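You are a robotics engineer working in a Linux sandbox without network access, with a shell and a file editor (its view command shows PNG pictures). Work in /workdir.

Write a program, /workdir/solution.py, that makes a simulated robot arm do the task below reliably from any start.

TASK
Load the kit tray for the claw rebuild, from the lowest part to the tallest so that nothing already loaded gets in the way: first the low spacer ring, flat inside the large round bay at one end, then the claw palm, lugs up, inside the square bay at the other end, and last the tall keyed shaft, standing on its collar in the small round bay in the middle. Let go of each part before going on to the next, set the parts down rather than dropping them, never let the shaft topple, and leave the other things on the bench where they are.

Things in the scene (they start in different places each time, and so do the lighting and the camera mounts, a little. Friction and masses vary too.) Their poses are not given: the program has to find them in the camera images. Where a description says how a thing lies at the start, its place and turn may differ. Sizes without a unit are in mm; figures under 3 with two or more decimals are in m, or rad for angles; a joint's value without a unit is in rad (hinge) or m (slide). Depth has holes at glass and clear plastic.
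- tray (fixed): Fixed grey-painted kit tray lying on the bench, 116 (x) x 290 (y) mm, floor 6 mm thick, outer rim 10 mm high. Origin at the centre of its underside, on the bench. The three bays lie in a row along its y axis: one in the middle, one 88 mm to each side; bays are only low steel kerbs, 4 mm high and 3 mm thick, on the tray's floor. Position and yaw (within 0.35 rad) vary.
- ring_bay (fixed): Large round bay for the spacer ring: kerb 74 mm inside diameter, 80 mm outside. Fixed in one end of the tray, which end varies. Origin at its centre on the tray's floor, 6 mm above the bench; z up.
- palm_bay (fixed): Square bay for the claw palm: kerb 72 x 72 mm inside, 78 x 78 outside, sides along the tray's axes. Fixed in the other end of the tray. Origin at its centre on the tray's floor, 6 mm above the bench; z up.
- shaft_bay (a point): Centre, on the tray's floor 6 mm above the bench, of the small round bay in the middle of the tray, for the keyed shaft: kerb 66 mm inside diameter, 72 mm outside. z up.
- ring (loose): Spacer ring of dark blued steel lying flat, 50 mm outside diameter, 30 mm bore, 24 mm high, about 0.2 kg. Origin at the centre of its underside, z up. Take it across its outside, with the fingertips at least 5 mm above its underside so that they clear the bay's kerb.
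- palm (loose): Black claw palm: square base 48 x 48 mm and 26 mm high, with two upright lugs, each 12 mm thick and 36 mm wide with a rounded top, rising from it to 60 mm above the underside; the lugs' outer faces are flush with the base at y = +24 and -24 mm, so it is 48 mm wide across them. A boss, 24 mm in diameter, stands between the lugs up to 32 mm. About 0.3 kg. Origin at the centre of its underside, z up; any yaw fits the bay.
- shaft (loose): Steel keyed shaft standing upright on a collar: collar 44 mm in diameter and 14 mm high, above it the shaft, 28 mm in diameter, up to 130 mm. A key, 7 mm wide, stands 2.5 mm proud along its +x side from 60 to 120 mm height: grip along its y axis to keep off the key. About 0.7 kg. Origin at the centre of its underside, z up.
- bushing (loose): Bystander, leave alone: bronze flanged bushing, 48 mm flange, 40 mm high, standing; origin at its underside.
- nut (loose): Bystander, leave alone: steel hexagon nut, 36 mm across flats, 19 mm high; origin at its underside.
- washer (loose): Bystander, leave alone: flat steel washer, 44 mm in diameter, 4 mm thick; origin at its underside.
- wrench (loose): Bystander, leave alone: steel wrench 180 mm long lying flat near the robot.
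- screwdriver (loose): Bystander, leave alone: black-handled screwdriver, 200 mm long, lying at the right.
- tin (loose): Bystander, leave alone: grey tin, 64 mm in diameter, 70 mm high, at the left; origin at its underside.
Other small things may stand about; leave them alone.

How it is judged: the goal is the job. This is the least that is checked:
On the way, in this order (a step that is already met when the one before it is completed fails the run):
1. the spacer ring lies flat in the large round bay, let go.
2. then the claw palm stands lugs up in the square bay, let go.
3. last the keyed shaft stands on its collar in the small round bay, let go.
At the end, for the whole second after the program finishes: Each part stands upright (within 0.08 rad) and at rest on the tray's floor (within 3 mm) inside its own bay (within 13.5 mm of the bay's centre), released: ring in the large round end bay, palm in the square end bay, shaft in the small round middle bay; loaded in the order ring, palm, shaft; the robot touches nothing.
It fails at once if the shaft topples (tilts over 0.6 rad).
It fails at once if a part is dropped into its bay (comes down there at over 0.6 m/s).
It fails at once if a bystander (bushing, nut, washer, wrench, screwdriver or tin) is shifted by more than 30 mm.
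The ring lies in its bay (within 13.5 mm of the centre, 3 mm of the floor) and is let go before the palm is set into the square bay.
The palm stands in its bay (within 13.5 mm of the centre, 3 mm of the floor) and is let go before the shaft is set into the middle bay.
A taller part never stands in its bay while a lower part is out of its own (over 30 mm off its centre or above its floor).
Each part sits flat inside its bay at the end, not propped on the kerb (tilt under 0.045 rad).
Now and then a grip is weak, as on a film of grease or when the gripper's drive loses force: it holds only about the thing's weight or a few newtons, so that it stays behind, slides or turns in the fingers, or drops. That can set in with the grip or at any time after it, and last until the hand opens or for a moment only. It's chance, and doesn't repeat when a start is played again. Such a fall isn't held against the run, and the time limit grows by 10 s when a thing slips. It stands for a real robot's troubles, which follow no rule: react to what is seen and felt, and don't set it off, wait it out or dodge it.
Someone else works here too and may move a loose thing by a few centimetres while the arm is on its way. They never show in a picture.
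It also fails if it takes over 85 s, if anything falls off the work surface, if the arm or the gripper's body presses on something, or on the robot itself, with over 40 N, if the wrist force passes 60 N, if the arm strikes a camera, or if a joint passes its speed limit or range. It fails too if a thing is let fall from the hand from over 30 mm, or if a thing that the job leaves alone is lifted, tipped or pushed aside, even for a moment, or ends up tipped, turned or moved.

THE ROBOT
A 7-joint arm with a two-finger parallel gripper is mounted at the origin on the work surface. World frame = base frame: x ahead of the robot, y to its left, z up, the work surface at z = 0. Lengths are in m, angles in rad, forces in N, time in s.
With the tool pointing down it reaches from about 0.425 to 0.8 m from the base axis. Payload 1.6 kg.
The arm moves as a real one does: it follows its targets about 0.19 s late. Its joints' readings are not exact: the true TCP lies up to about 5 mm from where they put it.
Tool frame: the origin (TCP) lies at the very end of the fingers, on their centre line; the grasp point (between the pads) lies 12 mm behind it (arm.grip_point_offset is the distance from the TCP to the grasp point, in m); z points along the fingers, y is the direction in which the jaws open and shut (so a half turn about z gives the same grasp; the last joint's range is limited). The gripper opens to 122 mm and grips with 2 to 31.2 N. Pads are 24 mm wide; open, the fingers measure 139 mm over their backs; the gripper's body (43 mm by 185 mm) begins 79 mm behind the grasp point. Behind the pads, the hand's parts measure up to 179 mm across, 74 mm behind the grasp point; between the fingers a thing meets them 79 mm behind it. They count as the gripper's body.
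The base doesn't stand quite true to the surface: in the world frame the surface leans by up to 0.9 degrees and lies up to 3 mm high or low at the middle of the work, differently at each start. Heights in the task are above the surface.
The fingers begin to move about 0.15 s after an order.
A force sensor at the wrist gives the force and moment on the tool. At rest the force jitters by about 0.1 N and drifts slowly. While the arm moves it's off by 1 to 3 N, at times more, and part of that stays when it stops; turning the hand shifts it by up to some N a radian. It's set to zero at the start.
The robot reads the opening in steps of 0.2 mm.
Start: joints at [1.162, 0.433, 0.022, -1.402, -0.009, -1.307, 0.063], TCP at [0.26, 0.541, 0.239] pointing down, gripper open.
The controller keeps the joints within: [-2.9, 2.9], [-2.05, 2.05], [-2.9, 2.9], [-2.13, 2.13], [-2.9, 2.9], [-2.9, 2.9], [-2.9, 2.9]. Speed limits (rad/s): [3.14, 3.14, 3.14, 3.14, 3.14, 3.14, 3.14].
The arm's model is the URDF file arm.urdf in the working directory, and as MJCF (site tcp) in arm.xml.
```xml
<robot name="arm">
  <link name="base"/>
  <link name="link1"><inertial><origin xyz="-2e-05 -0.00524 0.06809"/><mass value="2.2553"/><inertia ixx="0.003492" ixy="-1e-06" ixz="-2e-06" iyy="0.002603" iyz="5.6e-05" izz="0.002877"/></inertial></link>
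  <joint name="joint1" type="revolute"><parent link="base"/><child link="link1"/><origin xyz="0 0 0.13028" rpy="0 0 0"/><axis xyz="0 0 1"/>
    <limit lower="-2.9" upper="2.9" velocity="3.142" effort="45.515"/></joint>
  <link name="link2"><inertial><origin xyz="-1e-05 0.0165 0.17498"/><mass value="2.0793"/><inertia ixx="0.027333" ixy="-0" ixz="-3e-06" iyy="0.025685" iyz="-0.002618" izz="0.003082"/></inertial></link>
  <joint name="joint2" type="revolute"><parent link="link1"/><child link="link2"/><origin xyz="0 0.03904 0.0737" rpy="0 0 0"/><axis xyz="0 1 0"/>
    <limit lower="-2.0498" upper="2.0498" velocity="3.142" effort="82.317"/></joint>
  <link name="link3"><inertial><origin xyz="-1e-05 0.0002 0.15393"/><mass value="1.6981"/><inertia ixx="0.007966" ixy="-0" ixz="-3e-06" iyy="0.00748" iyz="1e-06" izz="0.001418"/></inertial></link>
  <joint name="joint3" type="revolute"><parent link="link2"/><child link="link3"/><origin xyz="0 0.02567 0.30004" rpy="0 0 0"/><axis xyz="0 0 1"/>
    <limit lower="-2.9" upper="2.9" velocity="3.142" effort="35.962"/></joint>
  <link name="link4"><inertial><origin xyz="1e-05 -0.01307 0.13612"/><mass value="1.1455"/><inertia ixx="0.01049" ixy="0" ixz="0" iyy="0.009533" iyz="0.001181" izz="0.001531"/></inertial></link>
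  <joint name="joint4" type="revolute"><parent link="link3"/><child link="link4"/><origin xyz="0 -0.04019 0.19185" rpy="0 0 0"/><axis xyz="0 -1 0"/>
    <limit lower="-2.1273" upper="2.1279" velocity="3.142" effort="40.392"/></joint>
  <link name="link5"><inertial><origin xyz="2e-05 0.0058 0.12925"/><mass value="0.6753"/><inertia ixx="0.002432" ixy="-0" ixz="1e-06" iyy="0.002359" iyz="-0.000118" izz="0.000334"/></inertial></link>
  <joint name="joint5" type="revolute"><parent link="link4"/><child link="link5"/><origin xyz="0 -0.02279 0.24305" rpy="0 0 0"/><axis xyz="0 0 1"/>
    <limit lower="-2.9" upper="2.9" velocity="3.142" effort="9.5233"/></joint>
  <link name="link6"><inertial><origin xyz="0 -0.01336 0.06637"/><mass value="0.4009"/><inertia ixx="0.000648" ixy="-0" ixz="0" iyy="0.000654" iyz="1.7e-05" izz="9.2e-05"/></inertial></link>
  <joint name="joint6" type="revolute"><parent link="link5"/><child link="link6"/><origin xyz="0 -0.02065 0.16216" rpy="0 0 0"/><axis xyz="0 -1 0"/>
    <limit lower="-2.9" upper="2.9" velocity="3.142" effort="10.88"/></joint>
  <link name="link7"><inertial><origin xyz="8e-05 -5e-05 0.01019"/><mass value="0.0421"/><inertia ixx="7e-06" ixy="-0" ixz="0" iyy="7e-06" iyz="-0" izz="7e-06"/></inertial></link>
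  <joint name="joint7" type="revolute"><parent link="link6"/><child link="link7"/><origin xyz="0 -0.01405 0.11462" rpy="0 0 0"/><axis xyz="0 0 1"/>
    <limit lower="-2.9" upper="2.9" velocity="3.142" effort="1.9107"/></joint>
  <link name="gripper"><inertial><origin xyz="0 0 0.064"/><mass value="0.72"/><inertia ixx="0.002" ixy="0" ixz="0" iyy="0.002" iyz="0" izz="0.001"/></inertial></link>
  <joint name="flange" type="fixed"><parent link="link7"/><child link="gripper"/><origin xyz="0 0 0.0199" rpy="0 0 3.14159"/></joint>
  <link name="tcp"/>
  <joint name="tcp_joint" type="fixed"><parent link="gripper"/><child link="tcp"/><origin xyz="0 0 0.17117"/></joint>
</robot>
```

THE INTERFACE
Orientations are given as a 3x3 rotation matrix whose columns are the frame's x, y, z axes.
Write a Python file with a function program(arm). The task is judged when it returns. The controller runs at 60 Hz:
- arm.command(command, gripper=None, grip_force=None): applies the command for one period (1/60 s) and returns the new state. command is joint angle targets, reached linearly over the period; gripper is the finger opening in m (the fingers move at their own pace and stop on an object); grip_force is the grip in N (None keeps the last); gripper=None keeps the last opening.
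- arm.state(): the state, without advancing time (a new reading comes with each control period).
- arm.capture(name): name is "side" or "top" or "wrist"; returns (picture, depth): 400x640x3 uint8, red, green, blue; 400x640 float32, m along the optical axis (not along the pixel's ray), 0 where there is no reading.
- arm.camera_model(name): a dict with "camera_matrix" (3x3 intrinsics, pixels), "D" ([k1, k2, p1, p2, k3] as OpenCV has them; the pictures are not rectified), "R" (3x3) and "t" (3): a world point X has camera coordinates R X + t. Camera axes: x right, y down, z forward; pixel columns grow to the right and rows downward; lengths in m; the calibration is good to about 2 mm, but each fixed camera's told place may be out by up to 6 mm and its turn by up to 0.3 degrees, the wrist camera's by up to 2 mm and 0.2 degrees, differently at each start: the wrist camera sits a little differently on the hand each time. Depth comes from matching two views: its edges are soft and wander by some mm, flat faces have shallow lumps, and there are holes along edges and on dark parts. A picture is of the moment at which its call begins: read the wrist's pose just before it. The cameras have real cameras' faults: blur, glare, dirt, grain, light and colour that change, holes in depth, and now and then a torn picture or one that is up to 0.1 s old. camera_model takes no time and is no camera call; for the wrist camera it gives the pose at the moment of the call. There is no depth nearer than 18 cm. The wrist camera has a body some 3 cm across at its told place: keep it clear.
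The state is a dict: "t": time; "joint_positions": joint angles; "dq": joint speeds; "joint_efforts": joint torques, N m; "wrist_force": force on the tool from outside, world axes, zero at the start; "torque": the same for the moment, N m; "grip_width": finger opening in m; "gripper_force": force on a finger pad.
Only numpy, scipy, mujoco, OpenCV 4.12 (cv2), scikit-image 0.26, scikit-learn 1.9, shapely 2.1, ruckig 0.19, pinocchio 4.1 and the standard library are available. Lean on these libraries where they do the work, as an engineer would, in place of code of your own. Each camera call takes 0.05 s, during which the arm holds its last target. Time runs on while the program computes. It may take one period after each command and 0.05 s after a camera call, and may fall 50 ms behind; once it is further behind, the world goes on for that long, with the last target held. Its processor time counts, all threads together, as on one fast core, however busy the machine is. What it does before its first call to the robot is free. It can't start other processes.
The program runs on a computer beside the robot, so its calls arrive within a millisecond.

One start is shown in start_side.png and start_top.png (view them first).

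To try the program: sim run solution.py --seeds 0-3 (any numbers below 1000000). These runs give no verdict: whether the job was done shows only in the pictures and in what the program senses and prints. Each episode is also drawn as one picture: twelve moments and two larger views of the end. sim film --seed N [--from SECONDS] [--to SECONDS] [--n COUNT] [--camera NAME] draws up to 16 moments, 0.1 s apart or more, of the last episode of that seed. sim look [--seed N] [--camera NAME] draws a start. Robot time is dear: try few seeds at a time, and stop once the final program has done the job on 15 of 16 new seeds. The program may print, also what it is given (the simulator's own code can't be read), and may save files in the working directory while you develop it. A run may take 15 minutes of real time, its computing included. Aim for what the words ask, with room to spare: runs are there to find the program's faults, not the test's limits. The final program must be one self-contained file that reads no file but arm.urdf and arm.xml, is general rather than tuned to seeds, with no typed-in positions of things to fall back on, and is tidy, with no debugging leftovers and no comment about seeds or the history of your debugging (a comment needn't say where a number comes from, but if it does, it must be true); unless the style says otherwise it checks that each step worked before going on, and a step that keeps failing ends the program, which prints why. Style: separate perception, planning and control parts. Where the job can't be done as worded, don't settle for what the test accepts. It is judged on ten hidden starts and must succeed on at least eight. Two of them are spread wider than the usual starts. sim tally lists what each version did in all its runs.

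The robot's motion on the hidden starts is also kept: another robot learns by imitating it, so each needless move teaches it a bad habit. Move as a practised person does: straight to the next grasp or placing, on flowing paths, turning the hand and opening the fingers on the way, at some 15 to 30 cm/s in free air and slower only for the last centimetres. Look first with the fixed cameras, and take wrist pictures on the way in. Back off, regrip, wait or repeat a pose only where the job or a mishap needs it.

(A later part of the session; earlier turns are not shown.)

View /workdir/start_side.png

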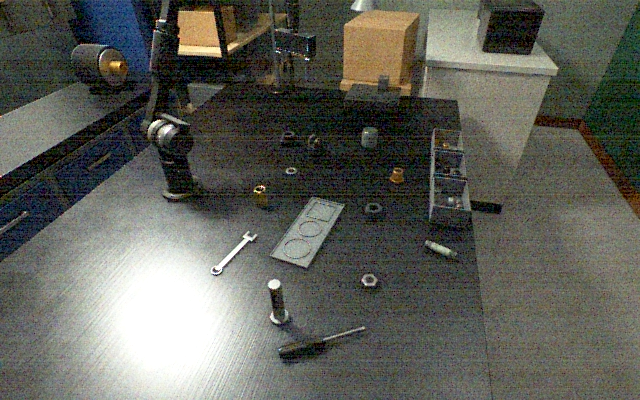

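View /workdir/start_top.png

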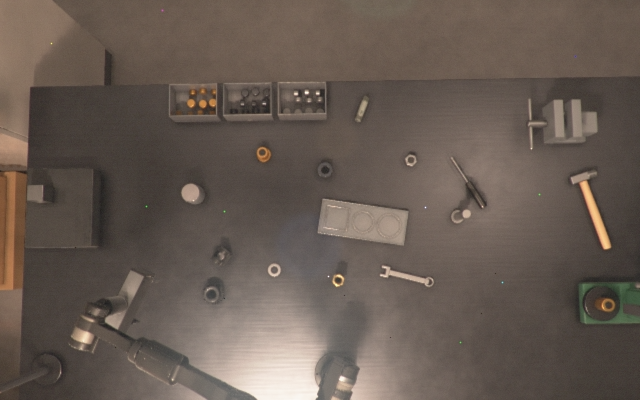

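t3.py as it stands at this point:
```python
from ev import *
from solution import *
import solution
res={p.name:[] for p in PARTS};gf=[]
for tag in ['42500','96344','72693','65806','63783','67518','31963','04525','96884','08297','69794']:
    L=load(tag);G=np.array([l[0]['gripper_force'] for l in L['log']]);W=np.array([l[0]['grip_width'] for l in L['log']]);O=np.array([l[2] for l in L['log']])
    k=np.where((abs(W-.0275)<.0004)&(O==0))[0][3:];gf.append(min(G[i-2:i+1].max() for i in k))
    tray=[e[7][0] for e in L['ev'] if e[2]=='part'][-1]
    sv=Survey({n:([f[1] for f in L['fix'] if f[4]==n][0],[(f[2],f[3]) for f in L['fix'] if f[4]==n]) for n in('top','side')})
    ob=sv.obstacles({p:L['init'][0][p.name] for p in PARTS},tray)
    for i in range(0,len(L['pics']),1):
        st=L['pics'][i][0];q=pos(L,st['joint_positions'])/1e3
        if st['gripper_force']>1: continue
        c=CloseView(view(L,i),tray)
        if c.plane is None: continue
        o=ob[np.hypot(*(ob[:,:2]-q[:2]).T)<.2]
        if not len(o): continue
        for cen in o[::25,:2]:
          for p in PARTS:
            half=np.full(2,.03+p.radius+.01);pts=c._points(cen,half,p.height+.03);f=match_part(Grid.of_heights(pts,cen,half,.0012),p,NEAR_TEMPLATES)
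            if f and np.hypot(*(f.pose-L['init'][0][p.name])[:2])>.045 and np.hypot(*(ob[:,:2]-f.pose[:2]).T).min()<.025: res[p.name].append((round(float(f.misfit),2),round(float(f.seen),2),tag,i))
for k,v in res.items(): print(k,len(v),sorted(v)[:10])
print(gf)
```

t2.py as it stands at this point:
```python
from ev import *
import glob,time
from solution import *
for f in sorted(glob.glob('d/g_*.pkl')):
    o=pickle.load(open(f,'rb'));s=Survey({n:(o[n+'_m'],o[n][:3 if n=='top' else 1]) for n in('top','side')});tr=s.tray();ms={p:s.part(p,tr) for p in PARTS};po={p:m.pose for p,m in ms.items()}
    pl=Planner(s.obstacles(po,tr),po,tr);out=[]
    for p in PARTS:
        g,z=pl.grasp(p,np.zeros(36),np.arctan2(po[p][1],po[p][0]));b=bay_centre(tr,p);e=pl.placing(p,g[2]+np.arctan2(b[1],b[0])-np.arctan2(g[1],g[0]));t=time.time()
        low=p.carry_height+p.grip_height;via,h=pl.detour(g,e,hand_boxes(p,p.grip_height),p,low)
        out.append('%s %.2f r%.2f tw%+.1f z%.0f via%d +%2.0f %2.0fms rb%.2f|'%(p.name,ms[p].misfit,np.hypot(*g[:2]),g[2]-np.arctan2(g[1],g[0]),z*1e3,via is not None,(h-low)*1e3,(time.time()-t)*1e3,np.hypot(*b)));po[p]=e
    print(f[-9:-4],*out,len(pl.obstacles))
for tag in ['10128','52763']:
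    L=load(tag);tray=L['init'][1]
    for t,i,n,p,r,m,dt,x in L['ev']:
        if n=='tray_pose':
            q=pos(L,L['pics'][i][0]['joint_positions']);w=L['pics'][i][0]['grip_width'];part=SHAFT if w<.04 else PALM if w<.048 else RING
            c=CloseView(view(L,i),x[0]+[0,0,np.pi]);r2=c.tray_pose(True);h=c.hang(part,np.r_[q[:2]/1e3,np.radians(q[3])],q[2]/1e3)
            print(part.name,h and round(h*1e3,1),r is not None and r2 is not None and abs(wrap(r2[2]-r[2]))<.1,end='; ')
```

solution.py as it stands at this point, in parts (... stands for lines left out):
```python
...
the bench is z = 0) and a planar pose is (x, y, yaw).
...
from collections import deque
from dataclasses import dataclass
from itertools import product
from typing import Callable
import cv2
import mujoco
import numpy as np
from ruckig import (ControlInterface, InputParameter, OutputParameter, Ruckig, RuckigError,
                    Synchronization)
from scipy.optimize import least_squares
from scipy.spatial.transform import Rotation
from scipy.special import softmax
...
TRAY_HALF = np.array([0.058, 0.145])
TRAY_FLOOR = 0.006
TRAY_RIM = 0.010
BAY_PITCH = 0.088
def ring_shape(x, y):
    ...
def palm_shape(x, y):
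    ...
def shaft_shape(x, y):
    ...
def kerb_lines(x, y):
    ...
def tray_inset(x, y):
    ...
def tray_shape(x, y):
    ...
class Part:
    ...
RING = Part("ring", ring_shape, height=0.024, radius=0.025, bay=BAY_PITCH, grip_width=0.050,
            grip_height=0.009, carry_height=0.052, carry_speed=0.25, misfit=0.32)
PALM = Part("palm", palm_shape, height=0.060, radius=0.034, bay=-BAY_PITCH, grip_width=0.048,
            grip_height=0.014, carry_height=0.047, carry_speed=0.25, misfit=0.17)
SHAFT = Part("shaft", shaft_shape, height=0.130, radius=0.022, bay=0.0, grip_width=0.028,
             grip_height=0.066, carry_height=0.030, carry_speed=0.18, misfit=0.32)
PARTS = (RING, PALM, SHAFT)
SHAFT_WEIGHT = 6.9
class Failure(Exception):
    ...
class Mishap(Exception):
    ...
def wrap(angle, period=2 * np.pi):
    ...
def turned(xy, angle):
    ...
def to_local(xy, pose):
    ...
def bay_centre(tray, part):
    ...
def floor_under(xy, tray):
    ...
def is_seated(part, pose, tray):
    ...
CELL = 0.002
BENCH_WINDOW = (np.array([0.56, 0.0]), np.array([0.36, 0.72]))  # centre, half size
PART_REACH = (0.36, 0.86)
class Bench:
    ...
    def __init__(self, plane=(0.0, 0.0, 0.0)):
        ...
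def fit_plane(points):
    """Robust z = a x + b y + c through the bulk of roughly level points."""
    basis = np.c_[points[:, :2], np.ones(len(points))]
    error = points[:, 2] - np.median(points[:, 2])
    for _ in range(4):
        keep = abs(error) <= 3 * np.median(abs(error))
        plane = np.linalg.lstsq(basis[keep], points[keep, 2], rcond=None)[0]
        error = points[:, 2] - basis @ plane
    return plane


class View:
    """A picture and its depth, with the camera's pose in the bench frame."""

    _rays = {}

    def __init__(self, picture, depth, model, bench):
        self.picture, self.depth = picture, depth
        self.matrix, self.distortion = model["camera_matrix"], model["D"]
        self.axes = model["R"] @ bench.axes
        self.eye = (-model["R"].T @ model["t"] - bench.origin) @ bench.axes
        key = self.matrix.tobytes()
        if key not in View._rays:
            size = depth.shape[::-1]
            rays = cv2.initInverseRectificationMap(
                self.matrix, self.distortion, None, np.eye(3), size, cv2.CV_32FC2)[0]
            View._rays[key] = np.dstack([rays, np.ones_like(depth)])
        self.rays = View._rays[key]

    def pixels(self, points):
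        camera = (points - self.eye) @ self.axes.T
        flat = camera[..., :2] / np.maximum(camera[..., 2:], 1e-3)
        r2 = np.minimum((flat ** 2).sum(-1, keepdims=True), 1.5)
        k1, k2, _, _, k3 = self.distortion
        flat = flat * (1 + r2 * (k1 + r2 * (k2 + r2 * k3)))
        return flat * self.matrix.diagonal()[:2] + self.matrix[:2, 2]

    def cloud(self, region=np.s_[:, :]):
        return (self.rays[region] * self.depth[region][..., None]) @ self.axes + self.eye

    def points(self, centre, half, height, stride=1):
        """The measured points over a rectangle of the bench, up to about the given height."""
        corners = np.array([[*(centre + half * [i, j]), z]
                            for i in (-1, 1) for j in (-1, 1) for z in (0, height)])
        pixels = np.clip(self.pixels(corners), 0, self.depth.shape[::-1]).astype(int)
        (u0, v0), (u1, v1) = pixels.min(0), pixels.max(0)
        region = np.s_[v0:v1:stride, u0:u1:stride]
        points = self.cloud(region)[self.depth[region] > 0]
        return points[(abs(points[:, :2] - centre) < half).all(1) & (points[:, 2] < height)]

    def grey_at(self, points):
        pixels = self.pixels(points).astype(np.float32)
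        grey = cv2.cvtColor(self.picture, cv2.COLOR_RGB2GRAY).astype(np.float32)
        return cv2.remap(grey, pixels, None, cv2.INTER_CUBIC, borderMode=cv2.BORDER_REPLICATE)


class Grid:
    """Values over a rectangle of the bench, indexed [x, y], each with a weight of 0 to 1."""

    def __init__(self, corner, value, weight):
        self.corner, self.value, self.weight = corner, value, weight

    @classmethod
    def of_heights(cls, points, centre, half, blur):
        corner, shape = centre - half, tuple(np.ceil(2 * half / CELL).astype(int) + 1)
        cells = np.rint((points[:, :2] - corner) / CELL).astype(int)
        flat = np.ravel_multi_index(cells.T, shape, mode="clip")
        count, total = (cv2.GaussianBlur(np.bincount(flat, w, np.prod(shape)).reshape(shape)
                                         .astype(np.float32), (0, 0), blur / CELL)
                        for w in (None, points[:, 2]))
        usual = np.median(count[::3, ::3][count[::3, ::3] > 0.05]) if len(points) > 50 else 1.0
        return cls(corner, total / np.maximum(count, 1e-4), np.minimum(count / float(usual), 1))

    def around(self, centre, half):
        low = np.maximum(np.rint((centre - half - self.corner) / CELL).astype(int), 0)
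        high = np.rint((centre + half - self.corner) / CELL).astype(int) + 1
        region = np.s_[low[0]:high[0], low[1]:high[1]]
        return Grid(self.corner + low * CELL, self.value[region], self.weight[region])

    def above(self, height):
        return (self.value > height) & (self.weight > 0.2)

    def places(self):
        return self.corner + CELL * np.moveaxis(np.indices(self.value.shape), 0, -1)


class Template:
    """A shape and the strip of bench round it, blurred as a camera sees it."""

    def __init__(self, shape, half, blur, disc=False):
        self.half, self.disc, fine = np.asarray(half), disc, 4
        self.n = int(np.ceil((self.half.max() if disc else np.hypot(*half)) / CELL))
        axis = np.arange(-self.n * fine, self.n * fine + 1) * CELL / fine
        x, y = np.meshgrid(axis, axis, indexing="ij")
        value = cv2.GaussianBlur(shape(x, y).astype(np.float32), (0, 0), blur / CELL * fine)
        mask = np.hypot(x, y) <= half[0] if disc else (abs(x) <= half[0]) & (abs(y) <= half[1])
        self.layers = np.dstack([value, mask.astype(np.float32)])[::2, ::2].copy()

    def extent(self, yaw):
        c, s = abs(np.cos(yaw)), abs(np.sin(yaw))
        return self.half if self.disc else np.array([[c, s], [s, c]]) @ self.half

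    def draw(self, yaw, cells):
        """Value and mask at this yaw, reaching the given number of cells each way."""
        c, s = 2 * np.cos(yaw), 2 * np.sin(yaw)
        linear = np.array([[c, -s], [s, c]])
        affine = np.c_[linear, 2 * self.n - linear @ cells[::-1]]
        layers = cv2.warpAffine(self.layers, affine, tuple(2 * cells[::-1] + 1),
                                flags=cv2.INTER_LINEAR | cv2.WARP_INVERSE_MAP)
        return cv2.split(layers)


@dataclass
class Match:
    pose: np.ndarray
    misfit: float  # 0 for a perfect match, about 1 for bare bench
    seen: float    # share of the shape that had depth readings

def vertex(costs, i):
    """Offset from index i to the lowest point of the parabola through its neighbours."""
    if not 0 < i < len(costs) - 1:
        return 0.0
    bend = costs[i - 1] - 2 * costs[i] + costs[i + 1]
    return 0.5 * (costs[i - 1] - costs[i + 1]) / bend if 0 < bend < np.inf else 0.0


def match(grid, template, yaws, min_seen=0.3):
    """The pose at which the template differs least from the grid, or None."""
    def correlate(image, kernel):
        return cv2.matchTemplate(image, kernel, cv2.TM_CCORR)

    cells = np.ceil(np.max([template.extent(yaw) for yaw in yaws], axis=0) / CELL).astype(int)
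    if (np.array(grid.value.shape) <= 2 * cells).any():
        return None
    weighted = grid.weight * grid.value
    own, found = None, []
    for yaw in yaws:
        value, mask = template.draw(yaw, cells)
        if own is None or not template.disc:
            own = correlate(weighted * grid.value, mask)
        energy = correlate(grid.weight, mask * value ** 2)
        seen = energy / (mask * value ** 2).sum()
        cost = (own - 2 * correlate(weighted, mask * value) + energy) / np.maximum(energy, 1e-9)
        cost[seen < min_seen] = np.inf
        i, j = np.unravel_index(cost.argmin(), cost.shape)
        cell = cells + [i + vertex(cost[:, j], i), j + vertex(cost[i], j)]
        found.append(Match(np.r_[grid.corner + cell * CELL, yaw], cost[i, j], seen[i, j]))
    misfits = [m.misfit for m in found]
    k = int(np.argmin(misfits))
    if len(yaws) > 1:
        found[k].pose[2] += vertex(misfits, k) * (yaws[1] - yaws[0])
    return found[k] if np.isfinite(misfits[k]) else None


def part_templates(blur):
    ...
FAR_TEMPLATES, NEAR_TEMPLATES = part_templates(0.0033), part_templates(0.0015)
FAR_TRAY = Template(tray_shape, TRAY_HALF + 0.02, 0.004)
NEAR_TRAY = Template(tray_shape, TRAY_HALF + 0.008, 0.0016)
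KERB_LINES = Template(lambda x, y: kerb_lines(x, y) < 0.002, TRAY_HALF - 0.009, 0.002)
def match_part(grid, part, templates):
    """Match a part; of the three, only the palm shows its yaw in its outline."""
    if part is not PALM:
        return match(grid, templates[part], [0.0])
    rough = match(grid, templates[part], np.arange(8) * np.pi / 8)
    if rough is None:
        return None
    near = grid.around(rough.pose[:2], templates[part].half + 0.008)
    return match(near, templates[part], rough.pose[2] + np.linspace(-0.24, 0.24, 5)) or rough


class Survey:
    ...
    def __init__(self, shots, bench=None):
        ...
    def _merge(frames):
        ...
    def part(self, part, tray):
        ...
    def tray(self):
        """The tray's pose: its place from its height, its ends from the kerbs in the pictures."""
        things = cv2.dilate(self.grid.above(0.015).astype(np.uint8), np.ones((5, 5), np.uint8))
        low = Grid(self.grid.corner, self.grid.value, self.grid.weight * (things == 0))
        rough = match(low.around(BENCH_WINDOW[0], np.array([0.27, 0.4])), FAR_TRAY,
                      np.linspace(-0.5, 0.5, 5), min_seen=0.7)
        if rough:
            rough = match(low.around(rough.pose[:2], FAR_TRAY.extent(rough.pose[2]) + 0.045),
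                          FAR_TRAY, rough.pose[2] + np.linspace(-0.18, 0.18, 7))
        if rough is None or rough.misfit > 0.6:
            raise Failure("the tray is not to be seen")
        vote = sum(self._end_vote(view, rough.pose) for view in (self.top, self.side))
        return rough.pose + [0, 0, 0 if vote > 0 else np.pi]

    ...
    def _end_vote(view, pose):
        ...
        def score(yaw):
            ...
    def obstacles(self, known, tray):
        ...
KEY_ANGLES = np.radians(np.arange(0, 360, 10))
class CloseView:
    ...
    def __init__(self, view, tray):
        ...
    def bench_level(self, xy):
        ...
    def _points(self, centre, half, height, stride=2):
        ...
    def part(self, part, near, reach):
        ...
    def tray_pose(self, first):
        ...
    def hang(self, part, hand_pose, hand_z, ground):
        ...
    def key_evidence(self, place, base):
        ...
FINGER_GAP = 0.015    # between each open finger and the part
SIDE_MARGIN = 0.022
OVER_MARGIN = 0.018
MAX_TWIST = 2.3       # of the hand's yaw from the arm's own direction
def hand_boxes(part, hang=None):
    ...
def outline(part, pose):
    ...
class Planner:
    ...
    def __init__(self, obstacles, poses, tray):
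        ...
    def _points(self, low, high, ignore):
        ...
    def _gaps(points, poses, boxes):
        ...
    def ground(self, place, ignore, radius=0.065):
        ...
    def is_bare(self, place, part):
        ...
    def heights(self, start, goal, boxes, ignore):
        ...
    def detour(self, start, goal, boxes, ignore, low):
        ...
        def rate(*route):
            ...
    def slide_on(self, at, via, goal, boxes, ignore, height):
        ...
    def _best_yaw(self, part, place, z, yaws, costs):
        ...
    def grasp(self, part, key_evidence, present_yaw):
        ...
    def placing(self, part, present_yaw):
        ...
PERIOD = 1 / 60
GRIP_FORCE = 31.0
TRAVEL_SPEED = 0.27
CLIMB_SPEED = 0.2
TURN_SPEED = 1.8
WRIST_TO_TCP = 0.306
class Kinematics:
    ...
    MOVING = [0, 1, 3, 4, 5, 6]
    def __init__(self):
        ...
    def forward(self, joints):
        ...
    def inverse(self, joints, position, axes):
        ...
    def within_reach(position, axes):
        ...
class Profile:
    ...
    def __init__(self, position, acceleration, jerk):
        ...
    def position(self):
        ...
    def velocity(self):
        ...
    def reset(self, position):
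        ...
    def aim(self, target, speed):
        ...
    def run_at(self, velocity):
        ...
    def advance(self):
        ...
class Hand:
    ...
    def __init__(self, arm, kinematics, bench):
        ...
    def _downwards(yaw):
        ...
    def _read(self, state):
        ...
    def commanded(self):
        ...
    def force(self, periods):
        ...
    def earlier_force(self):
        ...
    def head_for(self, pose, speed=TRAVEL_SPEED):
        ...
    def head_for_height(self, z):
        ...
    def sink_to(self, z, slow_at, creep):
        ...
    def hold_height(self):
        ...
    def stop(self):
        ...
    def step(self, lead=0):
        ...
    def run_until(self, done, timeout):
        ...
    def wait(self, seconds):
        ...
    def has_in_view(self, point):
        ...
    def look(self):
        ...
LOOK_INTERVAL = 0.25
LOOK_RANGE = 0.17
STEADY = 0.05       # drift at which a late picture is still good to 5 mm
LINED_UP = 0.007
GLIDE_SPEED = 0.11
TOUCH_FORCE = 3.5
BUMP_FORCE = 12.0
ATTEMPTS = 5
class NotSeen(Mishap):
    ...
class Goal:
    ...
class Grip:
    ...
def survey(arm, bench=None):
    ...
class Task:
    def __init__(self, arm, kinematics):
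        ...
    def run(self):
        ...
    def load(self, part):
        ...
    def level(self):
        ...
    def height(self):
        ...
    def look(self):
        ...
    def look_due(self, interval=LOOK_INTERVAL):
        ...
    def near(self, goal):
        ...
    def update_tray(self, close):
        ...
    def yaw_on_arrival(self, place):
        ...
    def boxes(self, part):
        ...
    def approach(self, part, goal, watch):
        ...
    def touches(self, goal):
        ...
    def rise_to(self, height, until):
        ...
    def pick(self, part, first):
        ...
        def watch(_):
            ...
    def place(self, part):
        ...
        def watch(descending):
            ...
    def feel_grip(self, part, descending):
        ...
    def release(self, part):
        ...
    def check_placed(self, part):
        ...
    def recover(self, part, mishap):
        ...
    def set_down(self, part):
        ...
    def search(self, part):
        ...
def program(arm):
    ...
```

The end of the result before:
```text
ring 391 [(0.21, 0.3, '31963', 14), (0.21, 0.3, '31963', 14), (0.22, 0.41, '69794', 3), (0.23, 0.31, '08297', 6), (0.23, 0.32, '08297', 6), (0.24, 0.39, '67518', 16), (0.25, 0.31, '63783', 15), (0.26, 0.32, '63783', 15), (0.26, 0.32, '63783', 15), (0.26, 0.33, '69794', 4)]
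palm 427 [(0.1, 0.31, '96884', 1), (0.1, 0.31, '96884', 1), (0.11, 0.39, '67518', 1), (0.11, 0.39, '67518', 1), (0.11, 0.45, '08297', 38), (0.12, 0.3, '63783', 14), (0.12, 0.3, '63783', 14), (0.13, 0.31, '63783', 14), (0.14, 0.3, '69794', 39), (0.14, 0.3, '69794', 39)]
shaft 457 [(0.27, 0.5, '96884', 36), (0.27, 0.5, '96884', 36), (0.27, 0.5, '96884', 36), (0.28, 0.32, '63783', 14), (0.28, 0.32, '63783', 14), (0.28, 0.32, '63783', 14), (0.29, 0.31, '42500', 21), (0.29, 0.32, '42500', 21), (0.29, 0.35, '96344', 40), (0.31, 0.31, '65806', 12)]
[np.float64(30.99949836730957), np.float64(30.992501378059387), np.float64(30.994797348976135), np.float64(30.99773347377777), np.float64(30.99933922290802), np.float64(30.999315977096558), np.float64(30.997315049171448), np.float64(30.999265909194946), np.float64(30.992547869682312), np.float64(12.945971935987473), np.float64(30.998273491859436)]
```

```bash
cd /workdir; python3 - <<'E'
s=open('p1.py').read()
def rep(a,b):
    global s
    assert s.count(a)==1,(s.count(a),a)
    s=s.replace(a,b)
rep('''def match(grid, template, yaws, min_seen=0.3):
    """The pose at which the template differs least from the grid, or None."""
''','''def match(grid, template, yaws, min_seen=0.45, doubt=0.0):
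    """The pose at which the template differs least from the grid, or None.

    At least the share min_seen of the shape must have depth readings; doubt weighs what has none.
    """
''')
rep("        cost[seen < min_seen] = np.inf\n","        cost += doubt * np.maximum(0.75 - seen, 0)\n        cost[seen < min_seen] = np.inf\n")
rep("return match(grid, templates[part], [0.0])","return match(grid, templates[part], [0.0], doubt=0.5)")
rep("np.arange(8) * np.pi / 8)","np.arange(8) * np.pi / 8, doubt=0.5)")
rep("np.linspace(-0.24, 0.24, 5)) or rough","np.linspace(-0.24, 0.24, 5), doubt=0.5) or rough")
rep("np.linspace(-0.18, 0.18, 7))","np.linspace(-0.18, 0.18, 7))")
rep("    seen: float    # share of the shape that had depth readings\n","    seen: float\n")
open('p1.py','w').write(s)
E
cat p1.py p2.py > solution.py; python3 t3.py | head -3; python3 t2.py 2>&1 | head -20 | awk '{print $3,$12,$21}' | tr '\n' ';'; python3 - <<'E'
import pickle,glob,numpy as np
r={}
for f in glob.glob('d/r_*'):
    try:L=pickle.load(open(f,'rb'))
    except Exception: continue
    for e in L['ev']:
        if e[2]=='part' and e[5]: r.setdefault(e[3],[]).append((round(e[5][0],2),round(e[5][1],2),e[4] is not None))
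for k,v in r.items(): print(k,len(v),sorted(v)[-5:],sorted(v,key=lambda a:a[1])[:6])
E
```

```text
ring 325 [(0.43, 0.47, '67518', 16), (0.44, 0.48, '69794', 3), (0.54, 0.48, '67518', 4), (0.55, 0.46, '67518', 4), (0.62, 0.45, '69794', 4), (0.63, 0.45, '67518', 25), (0.64, 0.66, '63783', 4), (0.66, 0.65, '63783', 4), (0.68, 0.48, '96884', 23), (0.71, 0.46, '08297', 11)]
palm 375 [(0.23, 0.63, '31963', 0), (0.23, 0.65, '31963', 0), (0.23, 0.65, '31963', 0), (0.23, 0.65, '31963', 0), (0.23, 0.72, '65806', 27), (0.25, 0.48, '08297', 38), (0.26, 0.71, '69794', 1), (0.26, 0.73, '69794', 0), (0.26, 0.73, '69794', 1), (0.26, 0.74, '69794', 0)]
shaft 436 [(0.38, 0.58, '96884', 36), (0.38, 0.58, '96884', 36), (0.39, 0.5, '96884', 36), (0.39, 0.97, '42500', 12), (0.39, 0.98, '42500', 12), (0.4, 0.96, '42500', 12), (0.4, 0.98, '42500', 12), (0.4, 0.98, '42500', 12), (0.44, 0.85, '04525', 2), (0.44, 0.85, '67518', 1)]
0.11 palm rb0.44|;0.06 palm rb0.52|;0.09 palm rb0.44|;0.08 palm rb0.51|;0.08 palm rb0.46|;0.08 palm rb0.51|;0.06 palm rb0.46|;0.13 palm rb0.54|;0.04 palm rb0.47|;0.18 palm rb0.55|;0.09 palm rb0.45|;0.13 palm rb0.45|;0.08 palm rb0.63|;0.14 palm rb0.53|;0.10 palm rb0.54|;0.11 palm rb0.48|;0.08 palm rb0.46|;0.07 palm rb0.47|;0.05 palm rb0.53|;0.08 palm rb0.45|;ring 95 [(0.08, 0.86, True), (0.08, 0.92, True), (0.08, 0.92, True), (0.08, 0.94, True), (0.08, 0.95, True)] [(0.06, 0.44, True), (0.05, 0.54, True), (0.06, 0.57, True), (0.08, 0.8, True), (0.05, 0.81, True), (0.07, 0.82, True)]
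palm 91 [(0.07, 0.87, True), (0.07, 0.89, True), (0.08, 0.79, True), (0.08, 0.88, True), (0.63, 0.31, False)] [(0.63, 0.31, False), (0.04, 0.34, True), (0.04, 0.5, True), (0.03, 0.66, True), (0.05, 0.7, True), (0.05, 0.7, True)]
shaft 116 [(0.11, 0.98, True), (0.67, 0.35, False), (0.69, 0.3, False), (0.74, 0.32, False), (0.75, 0.32, False)] [(0.69, 0.3, False), (0.75, 0.32, False), (0.74, 0.32, False), (0.67, 0.35, False), (0.08, 0.56, True), (0.06, 0.57, True)]
```

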